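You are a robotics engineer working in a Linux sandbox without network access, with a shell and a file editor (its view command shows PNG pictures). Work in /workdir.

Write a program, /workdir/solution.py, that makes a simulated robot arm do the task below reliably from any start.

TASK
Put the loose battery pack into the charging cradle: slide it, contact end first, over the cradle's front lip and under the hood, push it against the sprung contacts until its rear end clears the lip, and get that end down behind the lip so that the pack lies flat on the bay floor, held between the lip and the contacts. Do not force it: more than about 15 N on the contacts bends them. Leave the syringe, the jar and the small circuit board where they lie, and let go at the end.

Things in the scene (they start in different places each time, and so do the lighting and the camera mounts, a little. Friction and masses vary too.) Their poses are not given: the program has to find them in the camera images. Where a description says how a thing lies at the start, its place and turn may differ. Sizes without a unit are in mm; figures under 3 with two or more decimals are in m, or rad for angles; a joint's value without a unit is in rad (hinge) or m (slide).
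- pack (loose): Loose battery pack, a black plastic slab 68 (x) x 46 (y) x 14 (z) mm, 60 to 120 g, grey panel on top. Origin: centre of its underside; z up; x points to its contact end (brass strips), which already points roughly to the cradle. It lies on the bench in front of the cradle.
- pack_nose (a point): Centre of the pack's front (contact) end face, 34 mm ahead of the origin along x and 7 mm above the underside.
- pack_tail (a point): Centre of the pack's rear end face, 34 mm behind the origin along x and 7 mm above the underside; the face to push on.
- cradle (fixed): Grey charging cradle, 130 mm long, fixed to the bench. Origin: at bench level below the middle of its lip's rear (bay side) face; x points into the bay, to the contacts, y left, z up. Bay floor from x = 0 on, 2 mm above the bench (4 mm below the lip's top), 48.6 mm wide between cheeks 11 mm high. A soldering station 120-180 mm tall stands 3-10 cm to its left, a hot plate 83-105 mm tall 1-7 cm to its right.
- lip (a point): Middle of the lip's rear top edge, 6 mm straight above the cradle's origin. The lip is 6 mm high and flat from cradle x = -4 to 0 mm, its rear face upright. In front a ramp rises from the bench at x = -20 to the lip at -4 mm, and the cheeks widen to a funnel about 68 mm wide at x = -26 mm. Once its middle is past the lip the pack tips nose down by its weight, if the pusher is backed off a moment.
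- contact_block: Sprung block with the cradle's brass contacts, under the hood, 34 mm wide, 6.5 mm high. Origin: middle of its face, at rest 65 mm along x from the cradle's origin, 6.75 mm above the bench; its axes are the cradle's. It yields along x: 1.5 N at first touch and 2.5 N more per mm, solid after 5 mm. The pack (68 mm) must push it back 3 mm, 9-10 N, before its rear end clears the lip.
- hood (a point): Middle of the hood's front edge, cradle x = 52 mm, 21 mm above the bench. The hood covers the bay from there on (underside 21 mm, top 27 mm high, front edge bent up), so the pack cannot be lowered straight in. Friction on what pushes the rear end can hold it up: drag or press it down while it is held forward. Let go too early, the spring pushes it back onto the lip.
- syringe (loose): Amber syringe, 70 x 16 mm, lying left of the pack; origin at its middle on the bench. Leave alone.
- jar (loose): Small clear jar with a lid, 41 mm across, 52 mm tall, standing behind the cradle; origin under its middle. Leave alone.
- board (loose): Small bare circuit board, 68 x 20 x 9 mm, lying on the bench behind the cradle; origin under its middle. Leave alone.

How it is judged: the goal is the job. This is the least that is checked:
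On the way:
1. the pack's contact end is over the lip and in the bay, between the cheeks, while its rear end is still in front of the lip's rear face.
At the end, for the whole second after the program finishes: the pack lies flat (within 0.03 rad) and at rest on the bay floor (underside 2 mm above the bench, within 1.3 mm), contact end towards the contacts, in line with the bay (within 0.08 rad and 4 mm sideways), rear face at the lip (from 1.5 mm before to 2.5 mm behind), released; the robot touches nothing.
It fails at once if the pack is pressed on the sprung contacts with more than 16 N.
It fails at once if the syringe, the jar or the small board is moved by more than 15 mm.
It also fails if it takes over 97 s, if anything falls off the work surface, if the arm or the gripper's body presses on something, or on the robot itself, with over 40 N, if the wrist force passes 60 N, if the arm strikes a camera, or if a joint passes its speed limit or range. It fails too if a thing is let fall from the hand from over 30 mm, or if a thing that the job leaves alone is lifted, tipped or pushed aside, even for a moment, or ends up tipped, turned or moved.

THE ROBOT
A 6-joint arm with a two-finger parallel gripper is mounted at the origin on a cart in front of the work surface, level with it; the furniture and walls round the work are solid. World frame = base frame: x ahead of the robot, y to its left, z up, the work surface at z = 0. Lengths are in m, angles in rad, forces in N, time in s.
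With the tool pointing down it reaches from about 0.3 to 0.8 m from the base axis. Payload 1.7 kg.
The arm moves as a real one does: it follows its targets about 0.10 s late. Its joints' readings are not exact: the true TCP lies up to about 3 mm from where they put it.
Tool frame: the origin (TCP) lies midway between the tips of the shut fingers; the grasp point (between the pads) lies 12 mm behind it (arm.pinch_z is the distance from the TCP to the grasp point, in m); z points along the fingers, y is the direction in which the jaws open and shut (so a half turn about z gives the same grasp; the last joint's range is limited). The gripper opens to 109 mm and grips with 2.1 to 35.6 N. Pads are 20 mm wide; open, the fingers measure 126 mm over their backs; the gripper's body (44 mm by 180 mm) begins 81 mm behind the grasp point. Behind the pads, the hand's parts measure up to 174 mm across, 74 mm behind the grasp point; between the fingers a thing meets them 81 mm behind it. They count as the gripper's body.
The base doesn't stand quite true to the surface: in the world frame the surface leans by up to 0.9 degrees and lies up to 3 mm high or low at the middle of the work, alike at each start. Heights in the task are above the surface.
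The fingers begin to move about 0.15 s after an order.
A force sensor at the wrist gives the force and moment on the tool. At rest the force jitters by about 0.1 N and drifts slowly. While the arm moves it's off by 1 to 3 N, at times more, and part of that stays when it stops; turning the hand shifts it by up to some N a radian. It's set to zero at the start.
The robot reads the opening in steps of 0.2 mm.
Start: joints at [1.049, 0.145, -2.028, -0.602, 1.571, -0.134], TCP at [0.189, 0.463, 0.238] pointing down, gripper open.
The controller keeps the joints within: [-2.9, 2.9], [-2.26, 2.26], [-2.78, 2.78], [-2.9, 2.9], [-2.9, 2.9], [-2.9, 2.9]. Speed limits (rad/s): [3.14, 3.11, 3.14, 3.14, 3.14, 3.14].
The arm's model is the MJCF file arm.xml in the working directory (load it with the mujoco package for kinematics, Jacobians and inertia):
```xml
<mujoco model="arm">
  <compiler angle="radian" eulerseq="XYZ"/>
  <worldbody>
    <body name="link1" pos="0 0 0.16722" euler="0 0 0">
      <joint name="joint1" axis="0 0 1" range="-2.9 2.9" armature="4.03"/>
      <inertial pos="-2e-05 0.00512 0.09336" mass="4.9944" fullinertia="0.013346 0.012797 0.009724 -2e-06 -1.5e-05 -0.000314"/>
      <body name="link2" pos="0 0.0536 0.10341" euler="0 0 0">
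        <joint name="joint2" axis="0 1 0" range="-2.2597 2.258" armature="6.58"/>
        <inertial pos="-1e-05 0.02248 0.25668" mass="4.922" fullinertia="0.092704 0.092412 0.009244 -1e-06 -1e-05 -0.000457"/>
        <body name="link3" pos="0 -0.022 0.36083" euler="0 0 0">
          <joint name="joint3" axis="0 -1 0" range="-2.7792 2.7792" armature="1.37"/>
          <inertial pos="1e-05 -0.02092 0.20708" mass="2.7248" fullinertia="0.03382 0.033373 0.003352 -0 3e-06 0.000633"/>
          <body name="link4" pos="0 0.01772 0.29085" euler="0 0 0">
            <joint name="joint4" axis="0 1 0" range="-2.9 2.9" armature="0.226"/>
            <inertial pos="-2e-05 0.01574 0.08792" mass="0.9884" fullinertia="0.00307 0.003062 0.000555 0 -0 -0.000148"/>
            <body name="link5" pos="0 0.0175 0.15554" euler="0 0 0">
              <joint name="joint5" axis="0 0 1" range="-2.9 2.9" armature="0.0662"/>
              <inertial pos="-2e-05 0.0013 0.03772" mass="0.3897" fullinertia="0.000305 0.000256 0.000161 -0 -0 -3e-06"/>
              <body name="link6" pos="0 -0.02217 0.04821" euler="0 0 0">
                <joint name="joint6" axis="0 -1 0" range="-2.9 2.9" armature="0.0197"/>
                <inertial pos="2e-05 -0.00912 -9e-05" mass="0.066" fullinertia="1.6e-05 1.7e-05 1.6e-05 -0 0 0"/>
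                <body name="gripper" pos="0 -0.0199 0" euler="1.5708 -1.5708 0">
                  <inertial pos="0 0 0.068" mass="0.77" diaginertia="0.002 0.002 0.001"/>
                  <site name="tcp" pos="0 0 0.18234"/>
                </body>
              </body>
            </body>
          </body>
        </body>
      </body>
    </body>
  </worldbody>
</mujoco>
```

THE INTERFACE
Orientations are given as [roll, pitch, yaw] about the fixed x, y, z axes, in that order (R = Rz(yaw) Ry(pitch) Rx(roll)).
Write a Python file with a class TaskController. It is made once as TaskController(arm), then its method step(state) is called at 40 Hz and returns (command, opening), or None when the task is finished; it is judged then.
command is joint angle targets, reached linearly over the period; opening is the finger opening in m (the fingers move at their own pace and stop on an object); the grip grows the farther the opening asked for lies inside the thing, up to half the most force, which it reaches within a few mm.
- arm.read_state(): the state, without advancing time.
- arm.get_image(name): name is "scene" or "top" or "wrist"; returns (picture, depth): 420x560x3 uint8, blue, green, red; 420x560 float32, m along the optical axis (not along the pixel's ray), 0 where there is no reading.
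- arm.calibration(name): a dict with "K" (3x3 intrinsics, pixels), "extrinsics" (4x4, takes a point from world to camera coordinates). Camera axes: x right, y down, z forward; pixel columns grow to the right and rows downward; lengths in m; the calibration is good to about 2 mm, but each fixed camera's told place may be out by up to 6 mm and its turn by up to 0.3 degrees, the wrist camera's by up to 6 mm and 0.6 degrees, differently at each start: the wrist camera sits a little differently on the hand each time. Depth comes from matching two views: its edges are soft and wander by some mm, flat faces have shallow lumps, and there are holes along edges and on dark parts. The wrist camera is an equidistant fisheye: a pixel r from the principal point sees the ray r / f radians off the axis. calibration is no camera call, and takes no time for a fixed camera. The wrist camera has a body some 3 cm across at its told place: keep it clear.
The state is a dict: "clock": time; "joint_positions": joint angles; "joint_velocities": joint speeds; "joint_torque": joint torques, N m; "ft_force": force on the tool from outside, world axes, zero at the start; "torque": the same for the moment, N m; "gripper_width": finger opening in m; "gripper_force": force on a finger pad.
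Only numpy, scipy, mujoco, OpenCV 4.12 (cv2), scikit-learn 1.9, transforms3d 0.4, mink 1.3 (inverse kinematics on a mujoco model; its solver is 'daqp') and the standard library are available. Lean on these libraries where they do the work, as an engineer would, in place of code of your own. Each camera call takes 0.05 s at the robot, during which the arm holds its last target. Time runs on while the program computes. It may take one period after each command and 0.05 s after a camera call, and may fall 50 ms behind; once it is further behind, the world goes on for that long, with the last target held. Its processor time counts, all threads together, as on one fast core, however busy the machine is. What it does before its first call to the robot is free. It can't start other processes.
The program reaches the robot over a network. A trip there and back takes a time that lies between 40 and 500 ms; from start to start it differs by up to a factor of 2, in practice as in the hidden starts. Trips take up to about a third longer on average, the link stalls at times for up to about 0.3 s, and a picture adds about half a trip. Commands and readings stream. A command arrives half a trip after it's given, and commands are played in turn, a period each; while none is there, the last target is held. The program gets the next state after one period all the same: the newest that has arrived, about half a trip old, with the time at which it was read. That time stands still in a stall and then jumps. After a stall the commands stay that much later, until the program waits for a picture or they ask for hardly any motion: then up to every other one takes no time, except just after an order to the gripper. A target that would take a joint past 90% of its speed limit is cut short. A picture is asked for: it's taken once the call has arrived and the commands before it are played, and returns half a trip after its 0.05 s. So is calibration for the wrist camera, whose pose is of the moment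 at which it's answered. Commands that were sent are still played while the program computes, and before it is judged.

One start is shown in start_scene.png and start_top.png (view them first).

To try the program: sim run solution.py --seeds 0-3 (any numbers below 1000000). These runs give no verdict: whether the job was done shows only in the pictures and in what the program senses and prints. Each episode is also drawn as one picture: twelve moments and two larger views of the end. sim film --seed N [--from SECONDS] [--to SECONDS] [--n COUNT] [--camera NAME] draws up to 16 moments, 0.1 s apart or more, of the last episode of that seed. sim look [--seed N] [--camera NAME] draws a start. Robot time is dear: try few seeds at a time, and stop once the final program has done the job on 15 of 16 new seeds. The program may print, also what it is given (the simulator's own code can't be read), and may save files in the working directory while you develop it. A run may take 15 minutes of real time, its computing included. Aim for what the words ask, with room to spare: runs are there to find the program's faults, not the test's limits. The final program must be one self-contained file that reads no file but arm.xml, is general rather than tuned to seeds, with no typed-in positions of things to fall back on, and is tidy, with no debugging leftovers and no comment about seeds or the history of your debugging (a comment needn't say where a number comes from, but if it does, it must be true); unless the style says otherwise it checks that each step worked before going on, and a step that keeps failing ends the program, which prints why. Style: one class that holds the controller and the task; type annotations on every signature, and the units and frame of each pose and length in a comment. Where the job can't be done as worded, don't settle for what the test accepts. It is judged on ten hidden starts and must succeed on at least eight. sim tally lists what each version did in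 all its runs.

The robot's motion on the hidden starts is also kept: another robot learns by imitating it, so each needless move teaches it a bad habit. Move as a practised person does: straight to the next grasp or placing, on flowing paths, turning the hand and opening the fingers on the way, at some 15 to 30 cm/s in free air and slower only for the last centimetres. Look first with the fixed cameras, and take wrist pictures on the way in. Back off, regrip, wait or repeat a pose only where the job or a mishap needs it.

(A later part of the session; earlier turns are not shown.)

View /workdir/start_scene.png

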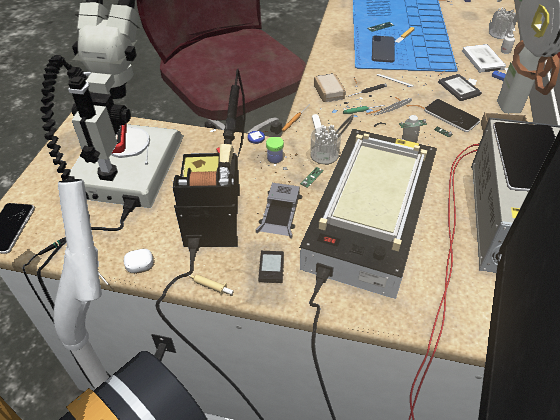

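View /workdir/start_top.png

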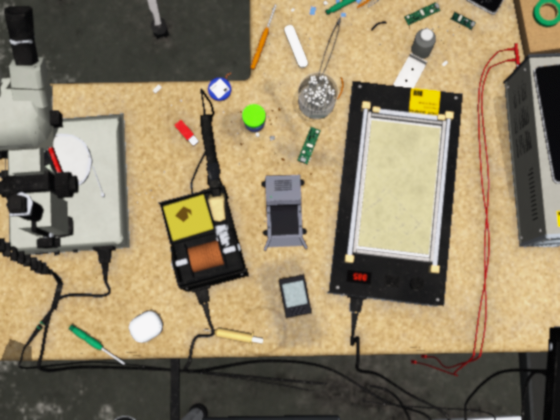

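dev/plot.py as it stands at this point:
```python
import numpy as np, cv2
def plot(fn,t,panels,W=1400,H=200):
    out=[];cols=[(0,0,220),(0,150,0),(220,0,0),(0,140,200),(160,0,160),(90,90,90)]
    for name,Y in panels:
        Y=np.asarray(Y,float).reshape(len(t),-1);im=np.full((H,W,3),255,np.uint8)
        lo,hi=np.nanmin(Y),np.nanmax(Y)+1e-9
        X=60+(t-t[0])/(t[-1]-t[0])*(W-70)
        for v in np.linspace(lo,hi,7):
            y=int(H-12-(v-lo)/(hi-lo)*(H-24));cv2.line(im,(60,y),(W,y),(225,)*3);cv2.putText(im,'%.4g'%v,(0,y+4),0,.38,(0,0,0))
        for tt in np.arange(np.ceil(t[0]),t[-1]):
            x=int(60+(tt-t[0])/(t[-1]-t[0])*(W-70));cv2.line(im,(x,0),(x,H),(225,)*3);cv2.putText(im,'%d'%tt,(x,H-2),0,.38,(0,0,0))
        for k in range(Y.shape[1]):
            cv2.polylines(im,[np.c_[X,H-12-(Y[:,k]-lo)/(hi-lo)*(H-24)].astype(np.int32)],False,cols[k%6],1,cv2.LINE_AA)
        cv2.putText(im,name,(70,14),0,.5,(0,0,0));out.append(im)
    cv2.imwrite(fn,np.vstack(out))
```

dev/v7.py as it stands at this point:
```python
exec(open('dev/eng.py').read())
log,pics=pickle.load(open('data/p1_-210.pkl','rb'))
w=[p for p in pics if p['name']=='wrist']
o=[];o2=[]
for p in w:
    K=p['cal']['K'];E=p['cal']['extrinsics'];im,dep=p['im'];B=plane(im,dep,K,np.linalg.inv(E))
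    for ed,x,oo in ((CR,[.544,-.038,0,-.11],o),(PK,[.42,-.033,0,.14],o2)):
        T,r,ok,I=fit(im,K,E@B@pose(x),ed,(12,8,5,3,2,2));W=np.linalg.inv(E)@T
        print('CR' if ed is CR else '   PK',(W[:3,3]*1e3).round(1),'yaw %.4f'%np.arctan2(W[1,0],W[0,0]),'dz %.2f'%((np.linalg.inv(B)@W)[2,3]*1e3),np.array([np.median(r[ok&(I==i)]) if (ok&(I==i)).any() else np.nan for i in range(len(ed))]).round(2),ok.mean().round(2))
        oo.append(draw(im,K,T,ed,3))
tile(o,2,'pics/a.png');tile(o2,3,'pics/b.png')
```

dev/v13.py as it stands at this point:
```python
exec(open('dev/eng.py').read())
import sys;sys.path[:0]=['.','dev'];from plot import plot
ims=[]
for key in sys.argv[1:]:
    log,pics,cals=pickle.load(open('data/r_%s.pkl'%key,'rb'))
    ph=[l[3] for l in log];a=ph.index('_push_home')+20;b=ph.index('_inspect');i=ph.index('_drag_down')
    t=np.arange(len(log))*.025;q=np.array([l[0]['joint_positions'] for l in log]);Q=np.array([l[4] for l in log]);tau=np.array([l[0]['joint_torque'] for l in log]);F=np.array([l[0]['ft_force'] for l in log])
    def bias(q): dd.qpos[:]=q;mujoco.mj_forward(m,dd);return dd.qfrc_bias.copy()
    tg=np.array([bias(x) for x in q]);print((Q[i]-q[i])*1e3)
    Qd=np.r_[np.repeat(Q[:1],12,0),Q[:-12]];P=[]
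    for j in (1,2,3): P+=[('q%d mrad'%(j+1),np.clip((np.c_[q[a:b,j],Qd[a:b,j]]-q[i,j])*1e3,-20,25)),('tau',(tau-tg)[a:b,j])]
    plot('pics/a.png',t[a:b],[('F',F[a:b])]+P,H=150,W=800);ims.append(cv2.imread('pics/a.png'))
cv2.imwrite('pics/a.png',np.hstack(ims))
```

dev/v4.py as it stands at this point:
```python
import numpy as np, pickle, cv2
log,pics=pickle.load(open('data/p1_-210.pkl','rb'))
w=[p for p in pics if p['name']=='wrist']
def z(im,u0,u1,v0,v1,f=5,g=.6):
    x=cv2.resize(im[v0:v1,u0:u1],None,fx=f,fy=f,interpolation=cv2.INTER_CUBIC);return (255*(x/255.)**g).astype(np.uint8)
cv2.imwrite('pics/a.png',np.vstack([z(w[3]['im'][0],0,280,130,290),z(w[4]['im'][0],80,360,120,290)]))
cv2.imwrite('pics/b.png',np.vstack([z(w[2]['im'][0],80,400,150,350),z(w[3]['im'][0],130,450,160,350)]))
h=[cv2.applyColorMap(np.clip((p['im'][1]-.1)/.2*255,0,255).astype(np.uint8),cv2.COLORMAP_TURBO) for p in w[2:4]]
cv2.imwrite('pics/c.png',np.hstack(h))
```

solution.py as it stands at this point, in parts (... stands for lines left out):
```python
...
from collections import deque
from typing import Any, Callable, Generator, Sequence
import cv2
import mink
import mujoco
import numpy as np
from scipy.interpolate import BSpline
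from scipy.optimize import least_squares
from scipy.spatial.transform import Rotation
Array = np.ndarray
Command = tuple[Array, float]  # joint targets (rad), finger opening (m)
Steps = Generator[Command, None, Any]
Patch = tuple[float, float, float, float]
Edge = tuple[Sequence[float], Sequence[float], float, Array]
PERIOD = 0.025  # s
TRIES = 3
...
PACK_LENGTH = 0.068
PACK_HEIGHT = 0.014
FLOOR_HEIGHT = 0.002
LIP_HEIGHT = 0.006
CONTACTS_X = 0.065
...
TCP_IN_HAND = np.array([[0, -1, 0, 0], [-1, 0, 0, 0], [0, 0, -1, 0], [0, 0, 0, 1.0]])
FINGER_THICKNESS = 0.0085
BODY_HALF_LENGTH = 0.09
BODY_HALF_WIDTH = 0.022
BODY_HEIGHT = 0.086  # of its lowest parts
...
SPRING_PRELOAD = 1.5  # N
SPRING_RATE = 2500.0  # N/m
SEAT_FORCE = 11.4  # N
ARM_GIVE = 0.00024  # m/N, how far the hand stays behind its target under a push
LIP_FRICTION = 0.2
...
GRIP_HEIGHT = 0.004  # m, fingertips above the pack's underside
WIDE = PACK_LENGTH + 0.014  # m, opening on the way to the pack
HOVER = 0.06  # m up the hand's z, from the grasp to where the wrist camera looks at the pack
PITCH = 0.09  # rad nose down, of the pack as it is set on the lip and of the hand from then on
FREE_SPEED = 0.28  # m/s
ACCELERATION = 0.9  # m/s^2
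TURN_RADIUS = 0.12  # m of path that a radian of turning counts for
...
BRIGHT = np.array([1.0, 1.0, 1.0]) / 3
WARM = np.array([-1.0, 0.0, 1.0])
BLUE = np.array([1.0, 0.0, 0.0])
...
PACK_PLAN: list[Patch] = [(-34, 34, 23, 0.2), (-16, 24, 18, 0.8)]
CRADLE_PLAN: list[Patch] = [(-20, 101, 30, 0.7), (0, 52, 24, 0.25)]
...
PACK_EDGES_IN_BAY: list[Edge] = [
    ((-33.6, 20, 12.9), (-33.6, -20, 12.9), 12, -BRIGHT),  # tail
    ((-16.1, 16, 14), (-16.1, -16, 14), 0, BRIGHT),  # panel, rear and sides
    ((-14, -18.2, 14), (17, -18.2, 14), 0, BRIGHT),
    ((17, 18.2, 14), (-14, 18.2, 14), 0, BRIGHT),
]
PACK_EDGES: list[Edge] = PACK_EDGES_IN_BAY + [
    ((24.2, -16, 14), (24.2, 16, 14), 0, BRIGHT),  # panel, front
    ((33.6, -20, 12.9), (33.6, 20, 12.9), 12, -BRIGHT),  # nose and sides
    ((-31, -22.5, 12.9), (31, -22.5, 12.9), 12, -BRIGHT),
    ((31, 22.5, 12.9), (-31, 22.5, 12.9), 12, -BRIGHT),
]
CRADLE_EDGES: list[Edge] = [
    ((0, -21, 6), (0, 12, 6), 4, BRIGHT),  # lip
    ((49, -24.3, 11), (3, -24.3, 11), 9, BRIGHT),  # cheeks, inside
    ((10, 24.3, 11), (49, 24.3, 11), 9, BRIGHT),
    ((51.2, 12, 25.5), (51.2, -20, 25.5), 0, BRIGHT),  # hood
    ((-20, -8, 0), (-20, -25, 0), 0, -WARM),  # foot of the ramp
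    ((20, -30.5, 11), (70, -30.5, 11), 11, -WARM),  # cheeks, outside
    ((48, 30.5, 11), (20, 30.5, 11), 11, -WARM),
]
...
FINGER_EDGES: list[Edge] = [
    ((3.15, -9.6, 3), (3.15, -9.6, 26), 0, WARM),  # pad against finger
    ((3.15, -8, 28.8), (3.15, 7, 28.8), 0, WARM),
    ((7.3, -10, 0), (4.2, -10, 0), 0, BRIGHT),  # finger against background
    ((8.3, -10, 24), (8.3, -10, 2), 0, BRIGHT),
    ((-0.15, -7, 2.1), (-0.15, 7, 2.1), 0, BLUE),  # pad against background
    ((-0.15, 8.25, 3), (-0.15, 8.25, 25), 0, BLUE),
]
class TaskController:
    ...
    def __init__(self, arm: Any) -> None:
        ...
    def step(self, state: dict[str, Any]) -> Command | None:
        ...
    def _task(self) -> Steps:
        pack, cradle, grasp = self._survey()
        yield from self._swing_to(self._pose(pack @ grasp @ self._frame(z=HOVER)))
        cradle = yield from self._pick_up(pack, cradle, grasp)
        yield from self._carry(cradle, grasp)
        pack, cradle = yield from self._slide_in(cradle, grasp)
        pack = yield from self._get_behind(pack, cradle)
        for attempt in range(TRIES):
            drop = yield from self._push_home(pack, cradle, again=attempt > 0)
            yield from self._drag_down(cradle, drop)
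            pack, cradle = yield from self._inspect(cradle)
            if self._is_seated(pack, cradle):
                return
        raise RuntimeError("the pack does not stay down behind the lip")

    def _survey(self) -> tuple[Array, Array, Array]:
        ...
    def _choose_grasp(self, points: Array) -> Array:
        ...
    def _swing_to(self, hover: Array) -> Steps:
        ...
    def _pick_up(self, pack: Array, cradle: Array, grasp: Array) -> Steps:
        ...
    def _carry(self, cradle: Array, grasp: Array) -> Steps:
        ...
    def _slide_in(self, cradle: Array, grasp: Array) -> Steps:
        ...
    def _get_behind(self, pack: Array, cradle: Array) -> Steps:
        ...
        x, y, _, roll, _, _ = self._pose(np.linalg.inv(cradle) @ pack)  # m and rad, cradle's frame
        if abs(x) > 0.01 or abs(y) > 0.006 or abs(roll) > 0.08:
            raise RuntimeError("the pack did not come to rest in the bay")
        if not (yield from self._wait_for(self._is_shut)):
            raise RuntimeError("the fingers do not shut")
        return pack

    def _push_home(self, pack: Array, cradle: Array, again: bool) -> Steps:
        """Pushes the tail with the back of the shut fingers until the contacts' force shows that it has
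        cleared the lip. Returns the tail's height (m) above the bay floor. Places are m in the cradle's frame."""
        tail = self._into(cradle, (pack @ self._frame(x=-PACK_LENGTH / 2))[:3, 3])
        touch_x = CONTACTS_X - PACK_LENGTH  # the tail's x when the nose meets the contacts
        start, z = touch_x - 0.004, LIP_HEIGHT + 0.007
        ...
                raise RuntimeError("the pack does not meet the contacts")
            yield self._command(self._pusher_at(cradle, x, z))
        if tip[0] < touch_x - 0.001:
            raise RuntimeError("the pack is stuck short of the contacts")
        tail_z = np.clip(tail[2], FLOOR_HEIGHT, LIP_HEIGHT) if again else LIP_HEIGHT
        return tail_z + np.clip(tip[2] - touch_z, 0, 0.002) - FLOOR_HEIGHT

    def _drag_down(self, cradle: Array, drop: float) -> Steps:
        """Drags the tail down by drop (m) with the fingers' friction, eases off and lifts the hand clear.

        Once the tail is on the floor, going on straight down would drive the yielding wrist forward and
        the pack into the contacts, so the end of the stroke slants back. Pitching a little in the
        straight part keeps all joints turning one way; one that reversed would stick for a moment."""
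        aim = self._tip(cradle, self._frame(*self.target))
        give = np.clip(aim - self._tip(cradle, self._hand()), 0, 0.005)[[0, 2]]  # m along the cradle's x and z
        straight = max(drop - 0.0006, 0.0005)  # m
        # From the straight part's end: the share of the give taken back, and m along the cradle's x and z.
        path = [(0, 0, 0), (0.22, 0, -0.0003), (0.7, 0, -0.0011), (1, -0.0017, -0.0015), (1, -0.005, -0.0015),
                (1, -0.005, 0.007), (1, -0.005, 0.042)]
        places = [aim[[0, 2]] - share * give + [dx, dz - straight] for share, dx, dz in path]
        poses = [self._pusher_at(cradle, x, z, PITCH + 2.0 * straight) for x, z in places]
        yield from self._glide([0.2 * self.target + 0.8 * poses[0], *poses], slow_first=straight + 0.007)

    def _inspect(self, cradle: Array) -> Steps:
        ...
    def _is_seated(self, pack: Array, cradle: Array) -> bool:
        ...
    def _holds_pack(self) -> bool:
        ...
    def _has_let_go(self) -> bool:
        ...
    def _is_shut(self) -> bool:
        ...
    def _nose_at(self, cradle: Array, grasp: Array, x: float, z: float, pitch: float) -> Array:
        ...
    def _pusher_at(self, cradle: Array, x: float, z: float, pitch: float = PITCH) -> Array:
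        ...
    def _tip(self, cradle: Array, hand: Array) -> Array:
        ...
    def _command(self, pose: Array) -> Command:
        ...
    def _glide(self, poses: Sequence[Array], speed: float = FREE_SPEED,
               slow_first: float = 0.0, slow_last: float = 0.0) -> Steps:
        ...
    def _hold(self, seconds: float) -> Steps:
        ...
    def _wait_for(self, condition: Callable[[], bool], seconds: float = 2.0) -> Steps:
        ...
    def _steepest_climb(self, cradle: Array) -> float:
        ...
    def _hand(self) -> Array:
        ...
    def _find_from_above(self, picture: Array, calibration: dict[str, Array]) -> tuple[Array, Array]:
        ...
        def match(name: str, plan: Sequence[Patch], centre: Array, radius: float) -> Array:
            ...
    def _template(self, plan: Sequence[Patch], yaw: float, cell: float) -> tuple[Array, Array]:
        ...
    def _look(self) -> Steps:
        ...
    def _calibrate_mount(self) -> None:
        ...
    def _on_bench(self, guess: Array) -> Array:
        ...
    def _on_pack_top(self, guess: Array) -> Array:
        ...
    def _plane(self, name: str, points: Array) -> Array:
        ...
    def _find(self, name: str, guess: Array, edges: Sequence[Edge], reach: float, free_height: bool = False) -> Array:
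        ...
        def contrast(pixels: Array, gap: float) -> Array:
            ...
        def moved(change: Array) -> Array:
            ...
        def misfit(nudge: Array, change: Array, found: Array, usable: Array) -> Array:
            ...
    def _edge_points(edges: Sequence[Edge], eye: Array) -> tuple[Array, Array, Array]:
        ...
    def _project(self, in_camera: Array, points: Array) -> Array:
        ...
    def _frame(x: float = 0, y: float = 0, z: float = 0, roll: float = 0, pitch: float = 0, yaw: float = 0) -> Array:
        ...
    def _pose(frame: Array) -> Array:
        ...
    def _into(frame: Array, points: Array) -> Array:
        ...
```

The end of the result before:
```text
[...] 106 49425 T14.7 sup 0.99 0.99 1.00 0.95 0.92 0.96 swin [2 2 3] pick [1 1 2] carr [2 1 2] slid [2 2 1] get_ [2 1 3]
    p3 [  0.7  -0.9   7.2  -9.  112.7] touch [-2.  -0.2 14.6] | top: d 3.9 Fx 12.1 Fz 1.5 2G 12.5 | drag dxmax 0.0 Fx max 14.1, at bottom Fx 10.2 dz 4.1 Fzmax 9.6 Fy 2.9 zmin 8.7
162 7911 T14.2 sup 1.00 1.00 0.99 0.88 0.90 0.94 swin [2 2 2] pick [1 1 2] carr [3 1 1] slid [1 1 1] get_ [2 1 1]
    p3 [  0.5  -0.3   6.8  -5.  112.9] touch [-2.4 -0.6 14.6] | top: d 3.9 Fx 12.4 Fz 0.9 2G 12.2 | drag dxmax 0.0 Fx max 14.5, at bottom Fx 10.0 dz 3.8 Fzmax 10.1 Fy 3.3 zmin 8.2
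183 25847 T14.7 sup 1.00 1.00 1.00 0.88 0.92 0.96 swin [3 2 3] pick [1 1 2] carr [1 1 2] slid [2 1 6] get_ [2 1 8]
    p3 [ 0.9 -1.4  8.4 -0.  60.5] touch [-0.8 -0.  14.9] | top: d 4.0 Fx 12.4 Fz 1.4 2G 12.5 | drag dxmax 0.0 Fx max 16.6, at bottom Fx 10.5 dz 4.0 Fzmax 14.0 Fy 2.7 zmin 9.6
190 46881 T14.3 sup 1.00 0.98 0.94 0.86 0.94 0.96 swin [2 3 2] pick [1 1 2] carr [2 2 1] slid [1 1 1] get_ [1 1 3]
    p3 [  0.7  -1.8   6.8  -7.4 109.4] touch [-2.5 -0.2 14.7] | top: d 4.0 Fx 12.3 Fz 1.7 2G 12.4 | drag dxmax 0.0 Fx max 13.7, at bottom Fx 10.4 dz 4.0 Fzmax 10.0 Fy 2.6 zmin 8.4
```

```bash
cd /workdir; cat > dev/v14.py <<'E'
exec(open('dev/eng.py').read())
import sys;sys.path[:0]=['.','dev'];from plot import plot;import solution as S
c=S.TaskController(None);ims=[]
for key in sys.argv[1:]:
    log,pics,cals=pickle.load(open('data/r_%s.pkl'%key,'rb'))
    cr=[F for p in pics[1:] for d,g,F,cam,mo in p['fits'] if d[0]=='cradle'][0]
    ph=[l[3] for l in log];i=ph.index('_drag_down');a=i;b=ph.index('_inspect')
    t=np.array([l[0]['clock'] for l in log]);F=np.array([l[0]['ft_force']@cr[:3,:3] for l in log]);F-=F[ph.index('_push_home')+30:][:15].mean(0)
    M=np.array([c._tip(cr,fk(l[0]['joint_positions'])@S.TCP_IN_HAND.T) for l in log])*1e3;M-=M[i]
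    plot('pics/a.png',t[a:b],[('F',F[a:b]*[-1,1,1]),('tip x,z',np.clip(M[a:b][:,[0,2]],-7,1))],H=260,W=560);ims.append(cv2.imread('pics/a.png'))
tile(ims,3,'pics/a.png')
E
python dev/v14.py 6344 49425 7911 25847 46881 29049
```

View /workdir/pics/a.png

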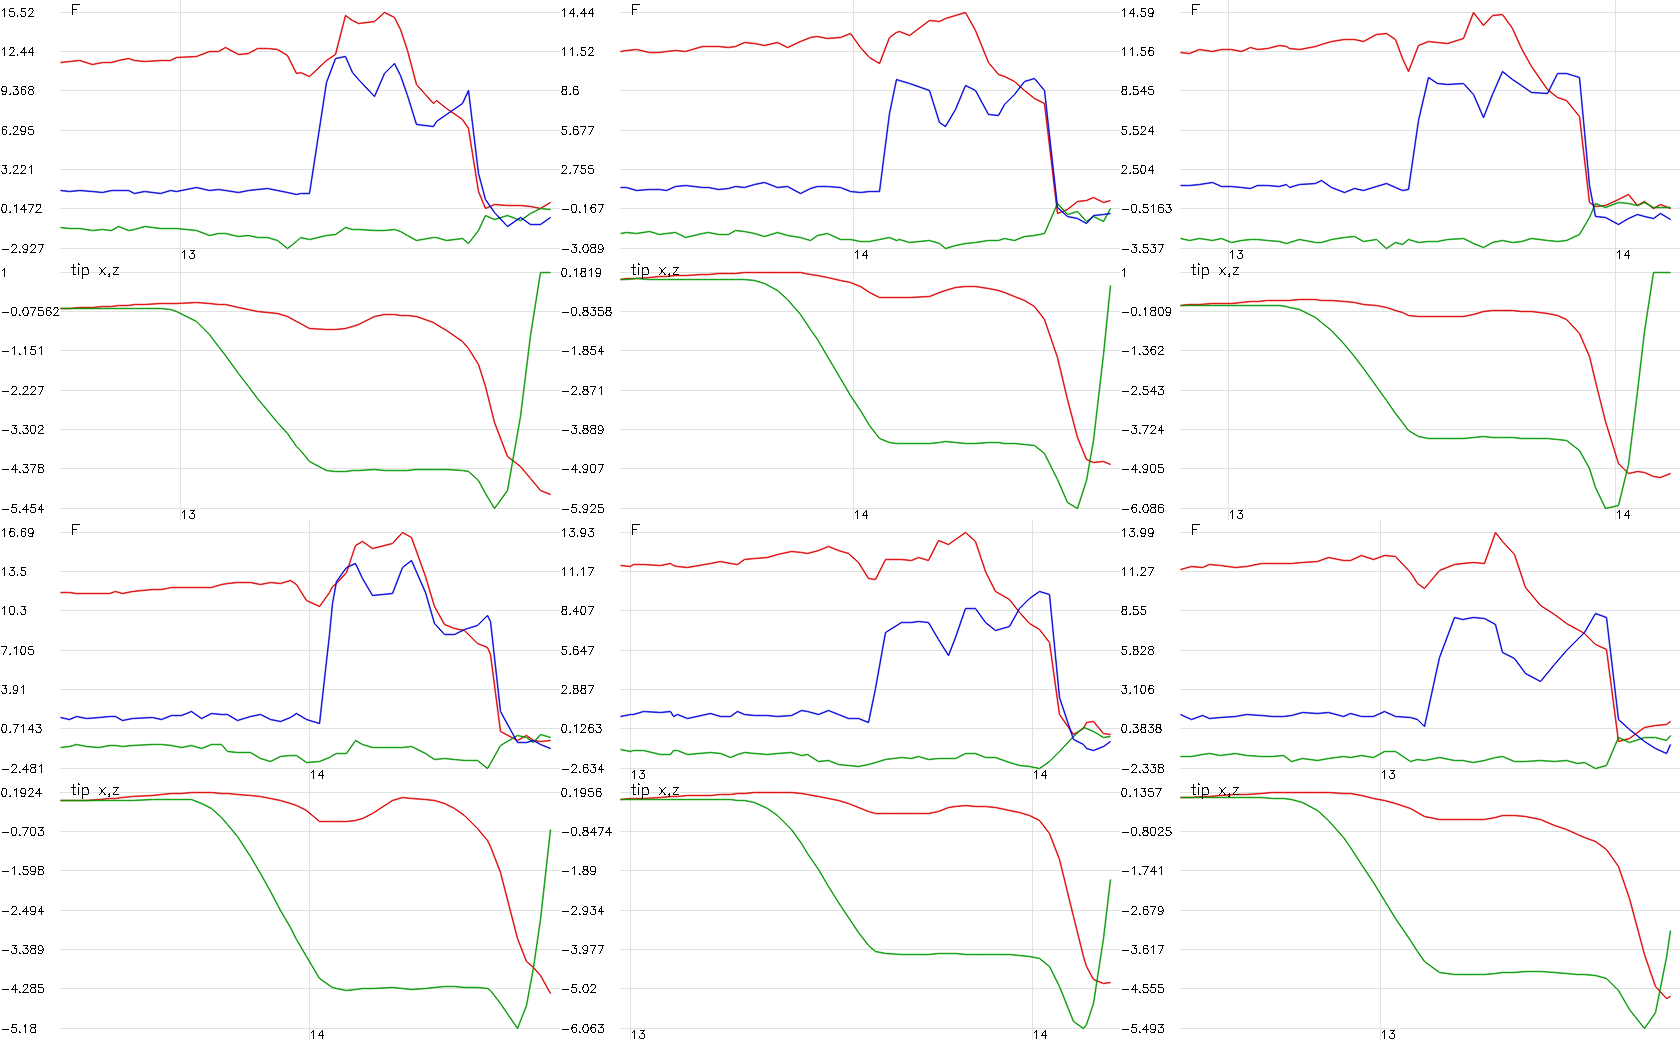

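```bash
cd /workdir; python - <<'E'
s=open('solution.py').read()
def rep(a,b):
    global s
    assert s.count(a)==1,a
    s=s.replace(a,b)
rep("max(drop - 0.0006, 0.0005)","max(drop - 0.0012, 0.0005)")
rep("(1, -0.0017, -0.0015), (1, -0.005, -0.0015)","(1, -0.0017, -0.002), (1, -0.005, -0.002)")
open('solution.py','w').write(s)
E
sim run dev/run.py --seeds 183,159,268 > /tmp/o; grep -v "sup \|drawn\|printed" /tmp/o; python dev/summ.py /tmp/o; python dev/v14.py $(grep saved /tmp/o | awk '{print $2}'); sim tally
cat > dev/v15.py <<'E'
exec(open('dev/eng.py').read())
import sys;sys.path[:0]=['.','dev'];from plot import plot
from scipy.ndimage import gaussian_filter1d as G
ims=[]
for key in sys.argv[1:]:
    log,pics,cals=pickle.load(open('data/r_%s.pkl'%key,'rb'))
    t=np.array([l[0]['clock'] for l in log]);k=np.r_[True,np.diff(t)>1e-6];t=t[k]
    q=np.array([l[0]['joint_positions'] for l in log])[k];v=np.array([l[0]['joint_velocities'] for l in log])[k];tau=np.array([l[0]['joint_torque'] for l in log])[k]
    def bias(q): dd.qpos[:]=q;mujoco.mj_forward(m,dd);return dd.qfrc_bias.copy()
    def sp(q,v): dd.qpos[:]=q;mujoco.mj_forward(m,dd);J=np.zeros((3,6));mujoco.mj_jacSite(m,dd,J,None,0);return np.linalg.norm(J@v)
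    plot('pics/b.png',t,[('tau-g 1..4',(tau-np.array([bias(x) for x in q]))[:,:4]),('TCP speed',[sp(a,b) for a,b in zip(q,v)])]);ims.append(cv2.imread('pics/b.png'))
cv2.imwrite('pics/b.png',np.vstack(ims))
E
python dev/v15.py 25847 $(grep saved /tmp/o | awk '{print $2}' | tail -1)
```

View /workdir/pics/a.png

View /workdir/pics/b.png

```text
seed 183: ran (16.46 s, 0.29 s of it while the program computed)
  peaks (forces smoothed over 0.04 s; joint_speed as a share of its limit): {'wrist_N': 18.03, 'joint_speed': 0.44}
    Pack seated: tail 1.2 mm past the lip, underside 2.0 mm above the bench, pitch -0.001 rad, roll 0.002 rad.
    saved 25847
seed 159: ran (15.82 s, 0.28 s of it while the program computed)
  peaks (forces smoothed over 0.04 s; joint_speed as a share of its limit): {'wrist_N': 17.36, 'joint_speed': 0.45}
    Pack seated: tail 0.2 mm past the lip, underside 2.1 mm above the bench, pitch -0.005 rad, roll 0.004 rad.
    saved 7545
seed 268: ran (17.03 s, 0.24 s of it while the program computed)
  peaks (forces smoothed over 0.04 s; joint_speed as a share of its limit): {'wrist_N': 18.36, 'joint_speed': 0.41}
    Pack seated: tail -1.2 mm past the lip, underside 2.1 mm above the bench, pitch -0.003 rad, roll -0.004 rad.
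    saved 27343
3 run
183 25847 T14.7 sup 1.00 1.00 1.00 0.88 0.92 0.96 swin [3 2 3] pick [1 1 2] carr [1 1 2] slid [2 1 6] get_ [2 1 8]
    p3 [ 0.9 -1.4  8.4 -0.  60.5] touch [-0.8 -0.  14.9] | top: d 4.0 Fx 12.4 Fz 1.4 2G 12.5 | drag dxmax 0.0 Fx max 15.1, at bottom Fx 10.0 dz 4.0 Fzmax 11.0 Fy 2.4 zmin 9.7
159 7545 T14.2 sup 0.64 1.00 0.99 0.88 0.85 0.92 swin [3 3 3] pick [1 1 2] carr [1 2 1] slid [2 2 9] get_ [2 2 2]
    p3 [ -1.    0.2   5.8   5.2 121.4] touch [-2.2 -0.  14.3] | top: d 4.3 Fx 12.6 Fz 1.2 2G 12.6 | drag dxmax 0.0 Fx max 15.3, at bottom Fx 10.6 dz 4.5 Fzmax 11.3 Fy 2.4 zmin 9.3
268 27343 T15.3 sup 0.77 0.99 0.98 0.88 0.90 0.96 swin [2 2 2] pick [1 1 2] carr [3 2 2] slid [3 1 9] get_ [1 2 3]
    p3 [ -0.4  -0.7   6.   -0.4 116.6] touch [-3.4 -0.3 14.6] | top: d 4.1 Fx 12.0 Fz 1.3 2G 12.7 | drag dxmax 0.0 Fx max 15.1, at bottom Fx 9.9 dz 3.7 Fzmax 10.8 Fy 2.8 zmin 9.0
version 1, dev/probe0.py: 4 runs, on seeds 0-3; peak wrist force 0 N, highest fall 0 mm, largest shift of a thing to be left alone 0 mm
version 2, dev/probe1.py: 1 runs, on seeds 0; peak wrist force 1 N, highest fall 0 mm, largest shift of a thing to be left alone 0 mm
version 3, dev/run.py: 1 runs, on seeds 0; peak wrist force 13 N, highest fall 0 mm, largest shift of a thing to be left alone 0 mm
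version 4, dev/run.py: 6 runs, on seeds 0,2,159,205,211; peak wrist force 42 N, highest fall 4 mm, largest shift of a thing to be left alone 2 mm
version 5, dev/run.py: 11 runs, on seeds 3,106,159,162,183,190,211,268,290; peak wrist force 21 N, highest fall 1 mm, largest shift of a thing to be left alone 0 mm
version 6, dev/sab1.py: 1 runs, on seeds 159; peak wrist force 13 N, highest fall 0 mm, largest shift of a thing to be left alone 0 mm
version 7, dev/sab2.py: 1 runs, on seeds 1; peak wrist force 14 N, highest fall 0 mm, largest shift of a thing to be left alone 0 mm
The program as it stands hasn't run.
```

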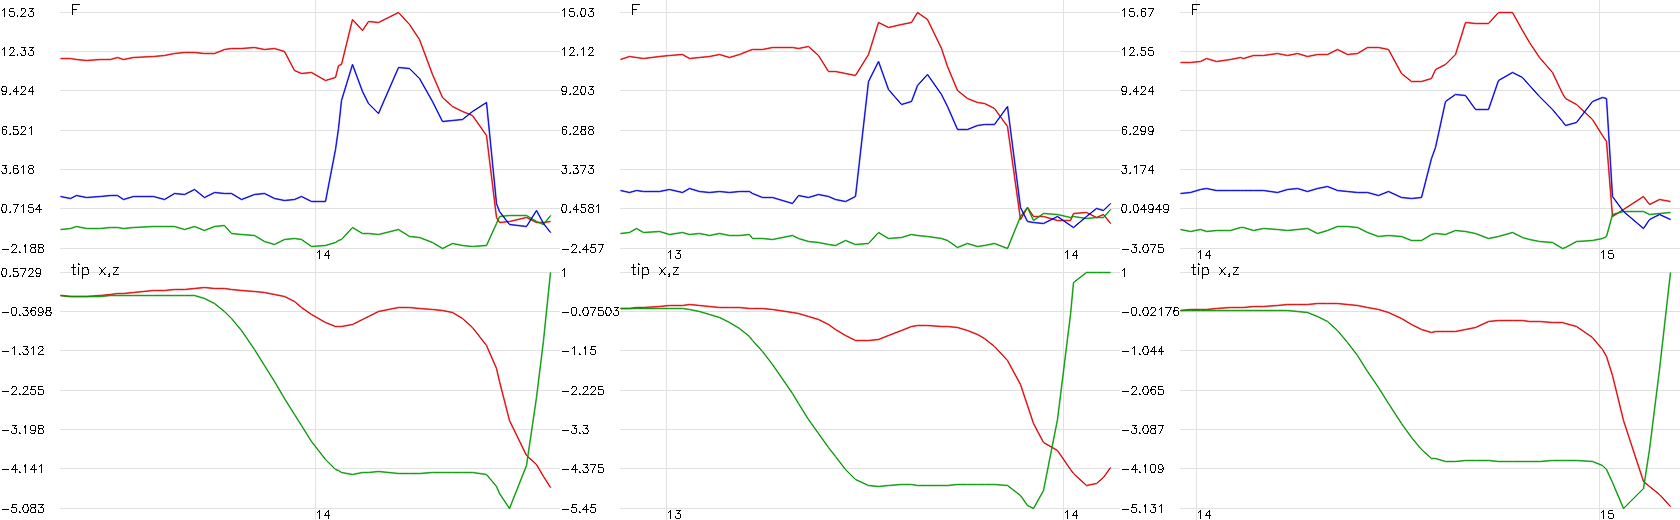

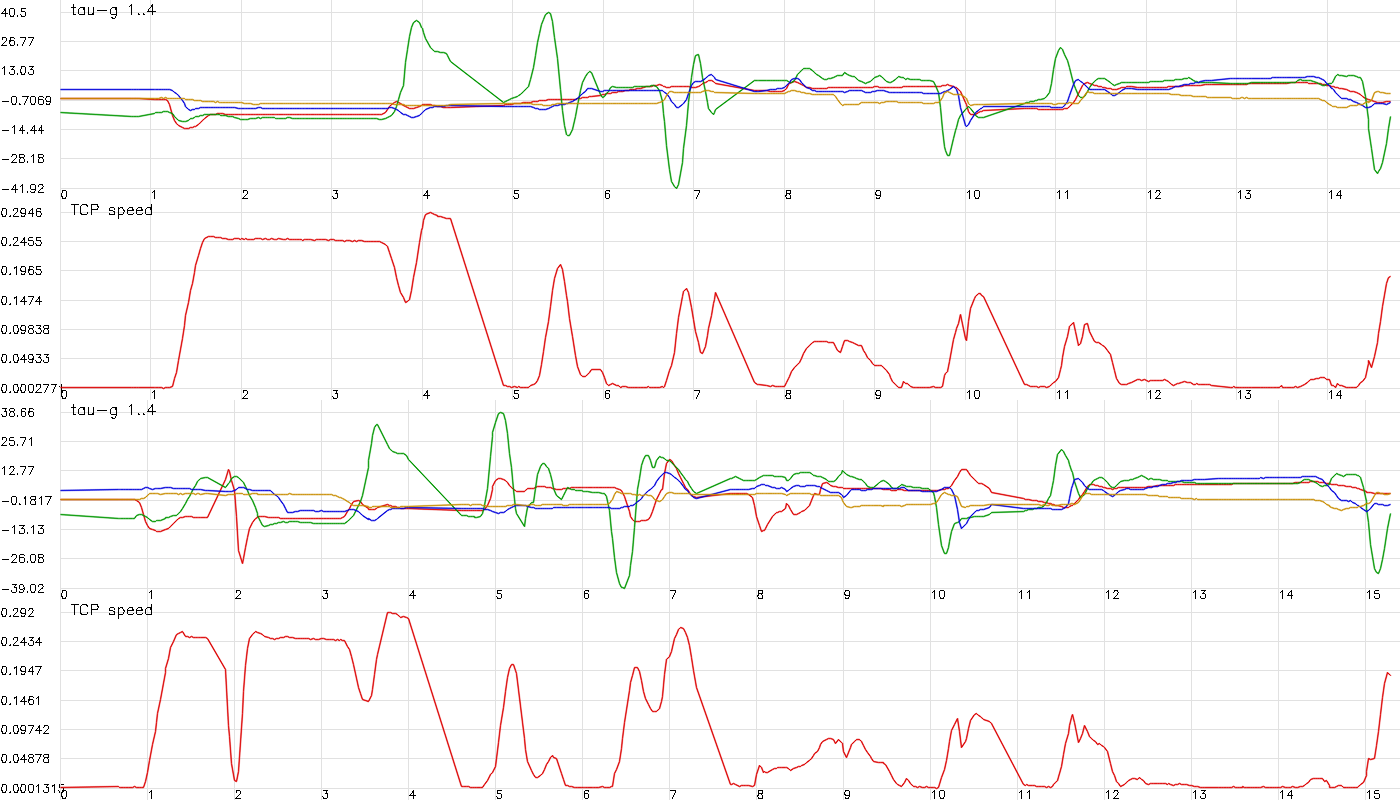

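```bash
cd /workdir; sed -i 's/(1, -0.0017, -0.002), (1, -0.005, -0.002)/(1, -0.0017, -0.0017), (1, -0.005, -0.0017)/' solution.py; awk 'length>120{print FILENAME": "FNR}' solution.py; sed -n 205,305p solution.py; sim run solution.py --seeds 5000-5007
```

```text
            yield from self._glide([hover])
        raise RuntimeError("the fingers do not close on the pack")

    def _carry(self, cradle: Array, grasp: Array) -> Steps:
        """Carries the pack, over whatever lies in the way, to just before the cradle's mouth.

        Any move to the right is made first, so that the pack goes round the soldering station's corner.
        A leaning hand straightens up, so that the hot plate does not hide the cradle from its camera."""
        lean = self._pose(grasp)[3]
        before = self._nose_at(cradle, grasp, -0.028, 0.026 + 0.035 * lean, PITCH) - [0, 0, 0, lean, 0, 0]
        lifted = self.target.copy()
        lifted[2] = before[2] + 0.008  # m, world
        aside = 0.7 * lifted + 0.3 * before
        if before[1] < lifted[1]:
            aside[[0, 1, 5]] = lifted[0] + 0.01, before[1], before[5]
        yield from self._glide([lifted, aside, before])

    def _slide_in(self, cradle: Array, grasp: Array) -> Steps:
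        """Slides the pack, tail high, through the funnel and over the lip until its middle is past the lip.
        Returns the frames of pack and cradle."""
        yield from self._look()
        if not self._holds_pack():
            raise RuntimeError("the pack slipped from the fingers")
        hand = self.camera @ np.linalg.inv(self.mount)
        pack_in_hand = np.linalg.inv(grasp)
        pack = self._find("pack", self._on_pack_top(hand @ pack_in_hand), PACK_EDGES, reach=0.004)
        pack_in_hand[1:3, 3] = self._into(hand, pack[:3, 3])[1:]  # the jaws have fixed the rest
        cradle = self._find("cradle", self._on_bench(cradle), CRADLE_EDGES, reach=0.012)
        path = [(-0.024, 0.02, 0.15), (-0.013, 0.0115, 0.2), (0.004, 0.009, 0.19), (0.022, 0.0065, 0.14),
                (0.035, 0.005, PITCH)]  # the nose's x, z (m) and pitch in the cradle's frame
        poses = [self._nose_at(cradle, np.linalg.inv(pack_in_hand), *point) for point in path]
        yield from self._glide(poses, speed=0.08, slow_last=0.01)
        return self._frame(*self.target) @ pack_in_hand, cradle

    def _get_behind(self, pack: Array, cradle: Array) -> Steps:
        """Lets go, and shuts the fingers on the way to above and behind the tail. Returns the pack's frame."""
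        self.opening = PACK_LENGTH + 0.005
        if not (yield from self._wait_for(self._has_let_go)):
            raise RuntimeError("the fingers do not let go of the pack")
        clear, behind = PACK_HEIGHT + 0.008, -PACK_LENGTH / 2 - FINGER_THICKNESS - 0.005  # m, pack's frame
        out = self.target + np.r_[pack[:3, 2] * (clear - GRIP_HEIGHT), 0, 0, 0]
        back = self._pose(pack @ self._frame(x=behind, z=clear - 0.002))
        for command in self._glide([(self.target + out) / 2, out, (out + back) / 2, back], speed=0.15):
            if self._into(pack, self.target[:3])[2] > PACK_HEIGHT + 0.003:
                self.opening = 0.0
            yield command
        yield from self._look()
        pack = self._find("pack", self._on_pack_top(pack), PACK_EDGES_IN_BAY, reach=0.006)
        x, y, _, roll, _, _ = self._pose(np.linalg.inv(cradle) @ pack)  # m and rad, cradle's frame
        if abs(x) > 0.01 or abs(y) > 0.006 or abs(roll) > 0.08:
            raise RuntimeError("the pack did not come to rest in the bay")
        if not (yield from self._wait_for(self._is_shut)):
            raise RuntimeError("the fingers do not shut")
        return pack

    def _push_home(self, pack: Array, cradle: Array, again: bool) -> Steps:
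        """Pushes the tail with the back of the shut fingers until the contacts' force shows that it has
        cleared the lip. Returns the tail's height (m) above the bay floor. Places are m in the cradle's frame."""
        tail = self._into(cradle, (pack @ self._frame(x=-PACK_LENGTH / 2))[:3, 3])
        touch_x = CONTACTS_X - PACK_LENGTH  # the tail's x when the nose meets the contacts
        start, z = touch_x - 0.004, LIP_HEIGHT + 0.007
        landing = min(tail[0] - 0.005, start - 0.002)
        path = [(landing, tail[2] + 0.007), ((landing + start) / 2, z), (start, z)]
        yield from self._glide([self._pusher_at(cradle, *point) for point in path], speed=0.07)

        # The readings are late, so each is turned into the target that would give the seating force,
        # which does not depend on when it was read. The fingers climb as they go, or the wrist's give
        # would wedge the tail down on the lip, whose friction would then hide the spring's force.
        # On a later try the tail may be caught on the lip already, with the spring loaded.
        first_touch = SEAT_FORCE - 2.0 if again else SPRING_PRELOAD  # N
        unloaded = deque([self.state["ft_force"]], maxlen=12)
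        loads, goals = deque([0.0], maxlen=4), deque(maxlen=6)
        x, touch_z, climb = start, z, min(0.35, self._steepest_climb(cradle))
        while np.mean(loads) < SEAT_FORCE - 0.3:
            tip = self._tip(cradle, self._hand())
            if tip[0] < start + 0.0005:
                unloaded.append(self.state["ft_force"])
            back, _, up = (self.state["ft_force"] - np.mean(unloaded, axis=0)) @ cradle[:3, :3] * [-1, 1, 1]
            loads.append(back - LIP_FRICTION * max(up, 0))
            if loads[-1] < SPRING_PRELOAD:
                touch_z = tip[2]
            goals.append(tip[0] + (SEAT_FORCE - max(loads[-1], first_touch)) / SPRING_RATE + SEAT_FORCE * ARM_GIVE)
            goal = max(np.mean(goals), touch_x + 0.004)  # this far is safe without a reading
            speed = np.clip((goal - x) / 0.1, 0.001, 0.012)  # m/s; it creeps on until the force is there
            x, z = x + speed * PERIOD, z + climb * speed * PERIOD
            if x > touch_x + 0.014:
                raise RuntimeError("the pack does not meet the contacts")
            yield self._command(self._pusher_at(cradle, x, z))
        if tip[0] < touch_x - 0.001:
            raise RuntimeError("the pack is stuck short of the contacts")
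        tail_z = np.clip(tail[2], FLOOR_HEIGHT, LIP_HEIGHT) if again else LIP_HEIGHT
        return tail_z + np.clip(tip[2] - touch_z, 0, 0.002) - FLOOR_HEIGHT

    def _drag_down(self, cradle: Array, drop: float) -> Steps:
        """Drags the tail down by drop (m) with the fingers' friction, eases off and lifts the hand clear.

        Once the tail is on the floor, going on straight down would drive the yielding wrist forward and
        the pack into the contacts, so the end of the stroke slants back. Pitching a little in the
        straight part keeps all joints turning one way; one that reversed would stick for a moment."""
        aim = self._tip(cradle, self._frame(*self.target))
        give = np.clip(aim - self._tip(cradle, self._hand()), 0, 0.005)[[0, 2]]  # m along the cradle's x and z
seed 5000: ran (16.27 s, 0.28 s of it while the program computed)
  peaks (forces smoothed over 0.04 s; joint_speed as a share of its limit): {'wrist_N': 13.69, 'joint_speed': 0.4}
  printed:
    Pack seated: tail 0.6 mm past the lip, underside 1.9 mm above the bench, pitch 0.004 rad, roll 0.005 rad.
seed 5001: ran (15.94 s, 0.29 s of it while the program computed)
  peaks (forces smoothed over 0.04 s; joint_speed as a share of its limit): {'wrist_N': 15.06, 'joint_speed': 0.46}
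  printed:
    Pack seated: tail 0.6 mm past the lip, underside 2.1 mm above the bench, pitch -0.001 rad, roll 0.009 rad.
seed 5002: ran (15.11 s, 0.32 s of it while the program computed)
  peaks (forces smoothed over 0.04 s; joint_speed as a share of its limit): {'wrist_N': 16.66, 'joint_speed': 0.37}
  printed:
    Pack seated: tail 0.7 mm past the lip, underside 2.1 mm above the bench, pitch 0.002 rad, roll 0.003 rad.
seed 5003: ran (15.19 s, 0.3 s of it while the program computed)
  peaks (forces smoothed over 0.04 s; joint_speed as a share of its limit): {'wrist_N': 15.14, 'joint_speed': 0.42}
  printed:
    Pack seated: tail 0.1 mm past the lip, underside 2.2 mm above the bench, pitch -0.001 rad, roll -0.000 rad.
seed 5004: ran (15.16 s, 0.3 s of it while the program computed)
  peaks (forces smoothed over 0.04 s; joint_speed as a share of its limit): {'wrist_N': 15.46, 'joint_speed': 0.48}
  printed:
    Pack seated: tail 0.7 mm past the lip, underside 2.0 mm above the bench, pitch -0.001 rad, roll -0.002 rad.
seed 5005: ran (15.58 s, 0.27 s of it while the program computed)
  peaks (forces smoothed over 0.04 s; joint_speed as a share of its limit): {'wrist_N': 16.39, 'joint_speed': 0.38}
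  printed:
    Pack seated: tail 0.7 mm past the lip, underside 2.1 mm above the bench, pitch 0.006 rad, roll 0.006 rad.
seed 5006: ran (15.92 s, 0.29 s of it while the program computed)
  peaks (forces smoothed over 0.04 s; joint_speed as a share of its limit): {'wrist_N': 15.67, 'joint_speed': 0.46}
  printed:
    Pack seated: tail 0.3 mm past the lip, underside 2.1 mm above the bench, pitch -0.007 rad, roll 0.006 rad.
seed 5007: ran (15.38 s, 0.31 s of it while the program computed)
  peaks (forces smoothed over 0.04 s; joint_speed as a share of its limit): {'wrist_N': 15.73, 'joint_speed': 0.41}
  printed:
    Pack seated: tail 0.5 mm past the lip, underside 2.1 mm above the bench, pitch -0.001 rad, roll 0.006 rad.
seed 5000 drawn, picture: /workdir/pics/film_33_5000.png
seed 5001 drawn, picture: /workdir/pics/film_33_5001.png
seed 5002 drawn, picture: /workdir/pics/film_33_5002.png
seed 5003 drawn, picture: /workdir/pics/film_33_5003.png
seed 5004 drawn, picture: /workdir/pics/film_33_5004.png
seed 5005 drawn, picture: /workdir/pics/film_33_5005.png
seed 5006 drawn, picture: /workdir/pics/film_33_5006.png
seed 5007 drawn, picture: /workdir/pics/film_33_5007.png
8 run
```

```bash
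cd /workdir; sim run solution.py --seeds 5008-5015 | grep -v "printed\|drawn"; sim tally | tail -2; python - <<'E'
import cv2,glob,numpy as np
fs=sorted(glob.glob('/workdir/pics/film_*_50[01]?.png'),key=lambda f:f[-8:])
ims=[cv2.putText(cv2.imread(f)[800:1040,20:420].copy(),f[-8:-4],(4,18),0,.6,(0,255,255),2) for f in fs]
cv2.imwrite('/workdir/pics/a.png',np.vstack([np.hstack(ims[i:i+4]) for i in range(0,16,4)]))
E
sim film --seed 5010 --from 7 --to 14.5 --n 16 --camera wrist
```

View /workdir/pics/a.png

```text
seed 5008: ran (15.45 s, 0.29 s of it while the program computed)
  peaks (forces smoothed over 0.04 s; joint_speed as a share of its limit): {'wrist_N': 13.57, 'joint_speed': 0.41}
    Pack seated: tail -0.1 mm past the lip, underside 2.2 mm above the bench, pitch -0.004 rad, roll 0.001 rad.
seed 5009: ran (16.12 s, 0.3 s of it while the program computed)
  peaks (forces smoothed over 0.04 s; joint_speed as a share of its limit): {'wrist_N': 17.87, 'joint_speed': 0.45}
    Pack seated: tail -0.4 mm past the lip, underside 2.2 mm above the bench, pitch 0.003 rad, roll 0.012 rad.
seed 5010: ran (16.42 s, 0.3 s of it while the program computed)
  peaks (forces smoothed over 0.04 s; joint_speed as a share of its limit): {'wrist_N': 17.73, 'joint_speed': 0.39}
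    Pack seated: tail 0.9 mm past the lip, underside 2.2 mm above the bench, pitch -0.000 rad, roll -0.000 rad.
seed 5011: ran (15.83 s, 0.28 s of it while the program computed)
  peaks (forces smoothed over 0.04 s; joint_speed as a share of its limit): {'wrist_N': 13.79, 'joint_speed': 0.41}
    Pack seated: tail -0.3 mm past the lip, underside 2.2 mm above the bench, pitch 0.001 rad, roll 0.005 rad.
seed 5012: ran (15.59 s, 0.27 s of it while the program computed)
  peaks (forces smoothed over 0.04 s; joint_speed as a share of its limit): {'wrist_N': 15.59, 'joint_speed': 0.4}
    Pack seated: tail 1.1 mm past the lip, underside 2.2 mm above the bench, pitch -0.005 rad, roll -0.002 rad.
seed 5013: ran (15.42 s, 0.29 s of it while the program computed)
  peaks (forces smoothed over 0.04 s; joint_speed as a share of its limit): {'wrist_N': 16.19, 'joint_speed': 0.39}
    Pack seated: tail 0.2 mm past the lip, underside 2.2 mm above the bench, pitch -0.005 rad, roll -0.006 rad.
seed 5014: ran (15.6 s, 0.28 s of it while the program computed)
  peaks (forces smoothed over 0.04 s; joint_speed as a share of its limit): {'wrist_N': 13.65, 'joint_speed': 0.41}
    Pack seated: tail 0.6 mm past the lip, underside 2.2 mm above the bench, pitch -0.012 rad, roll 0.001 rad.
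seed 5015: ran (16.37 s, 0.27 s of it while the program computed)
  peaks (forces smoothed over 0.04 s; joint_speed as a share of its limit): {'wrist_N': 15.85, 'joint_speed': 0.42}
    Pack seated: tail 0.7 mm past the lip, underside 2.0 mm above the bench, pitch -0.003 rad, roll 0.010 rad.
8 run
version 7, dev/sab2.py: 1 runs, on seeds 1; peak wrist force 14 N, highest fall 0 mm, largest shift of a thing to be left alone 0 mm
version 8, solution.py as it stands: 16 runs, on seeds 5000-5015; peak wrist force 18 N, highest fall 0 mm, largest shift of a thing to be left alone 0 mm
picture: /workdir/pics/part_2_5010.png
```

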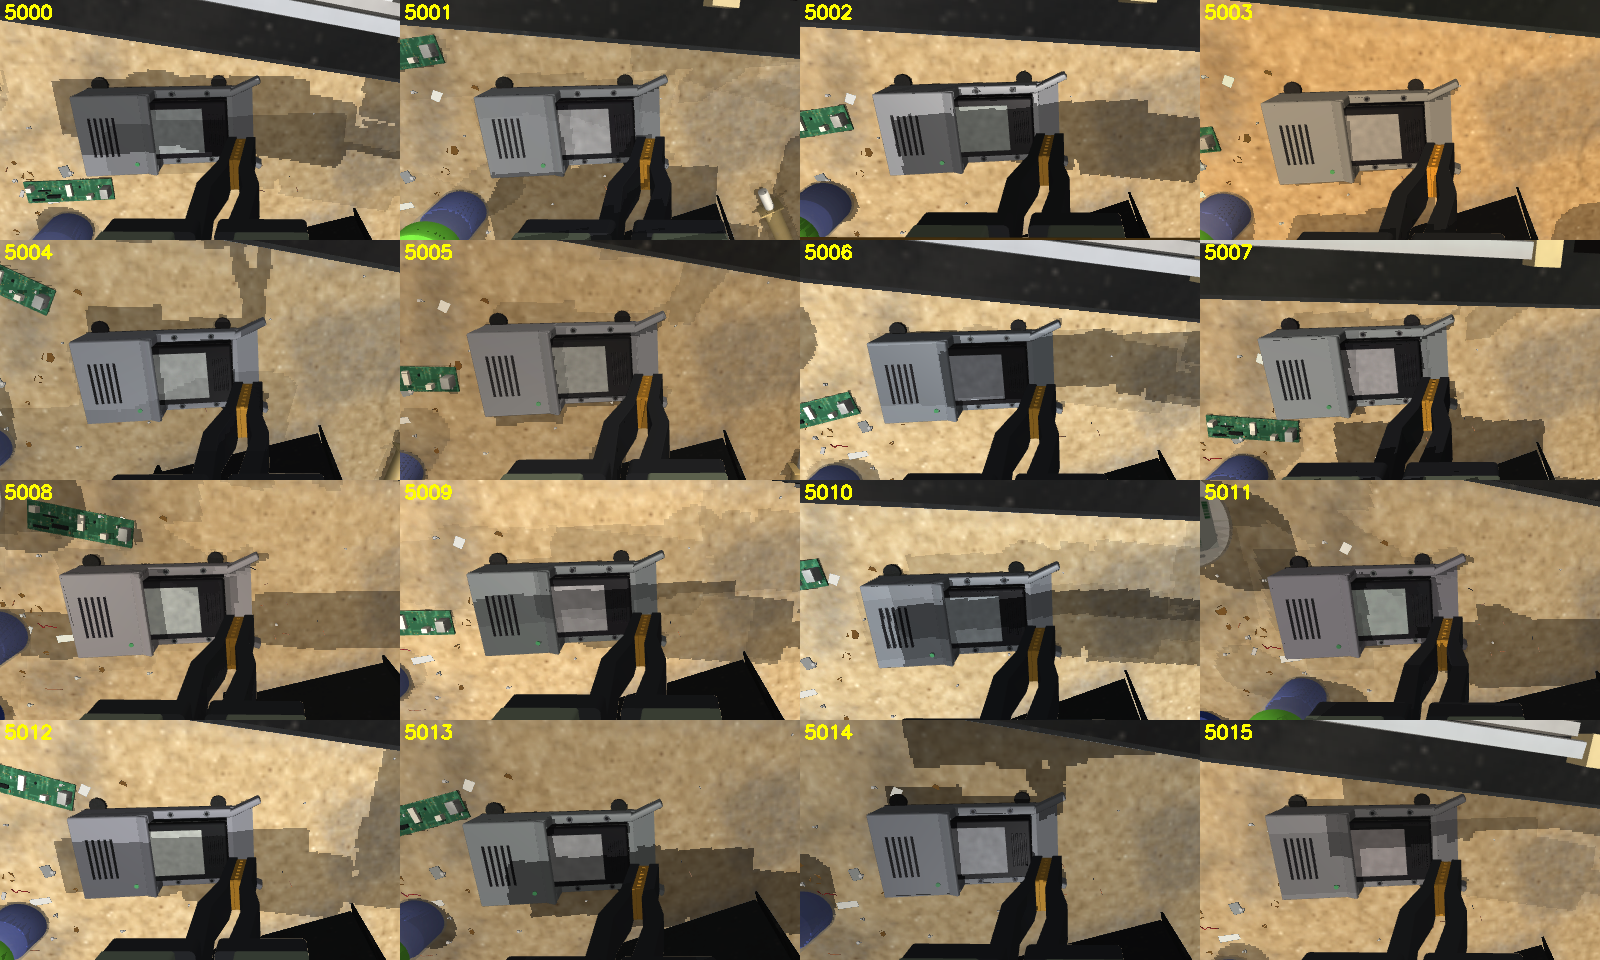

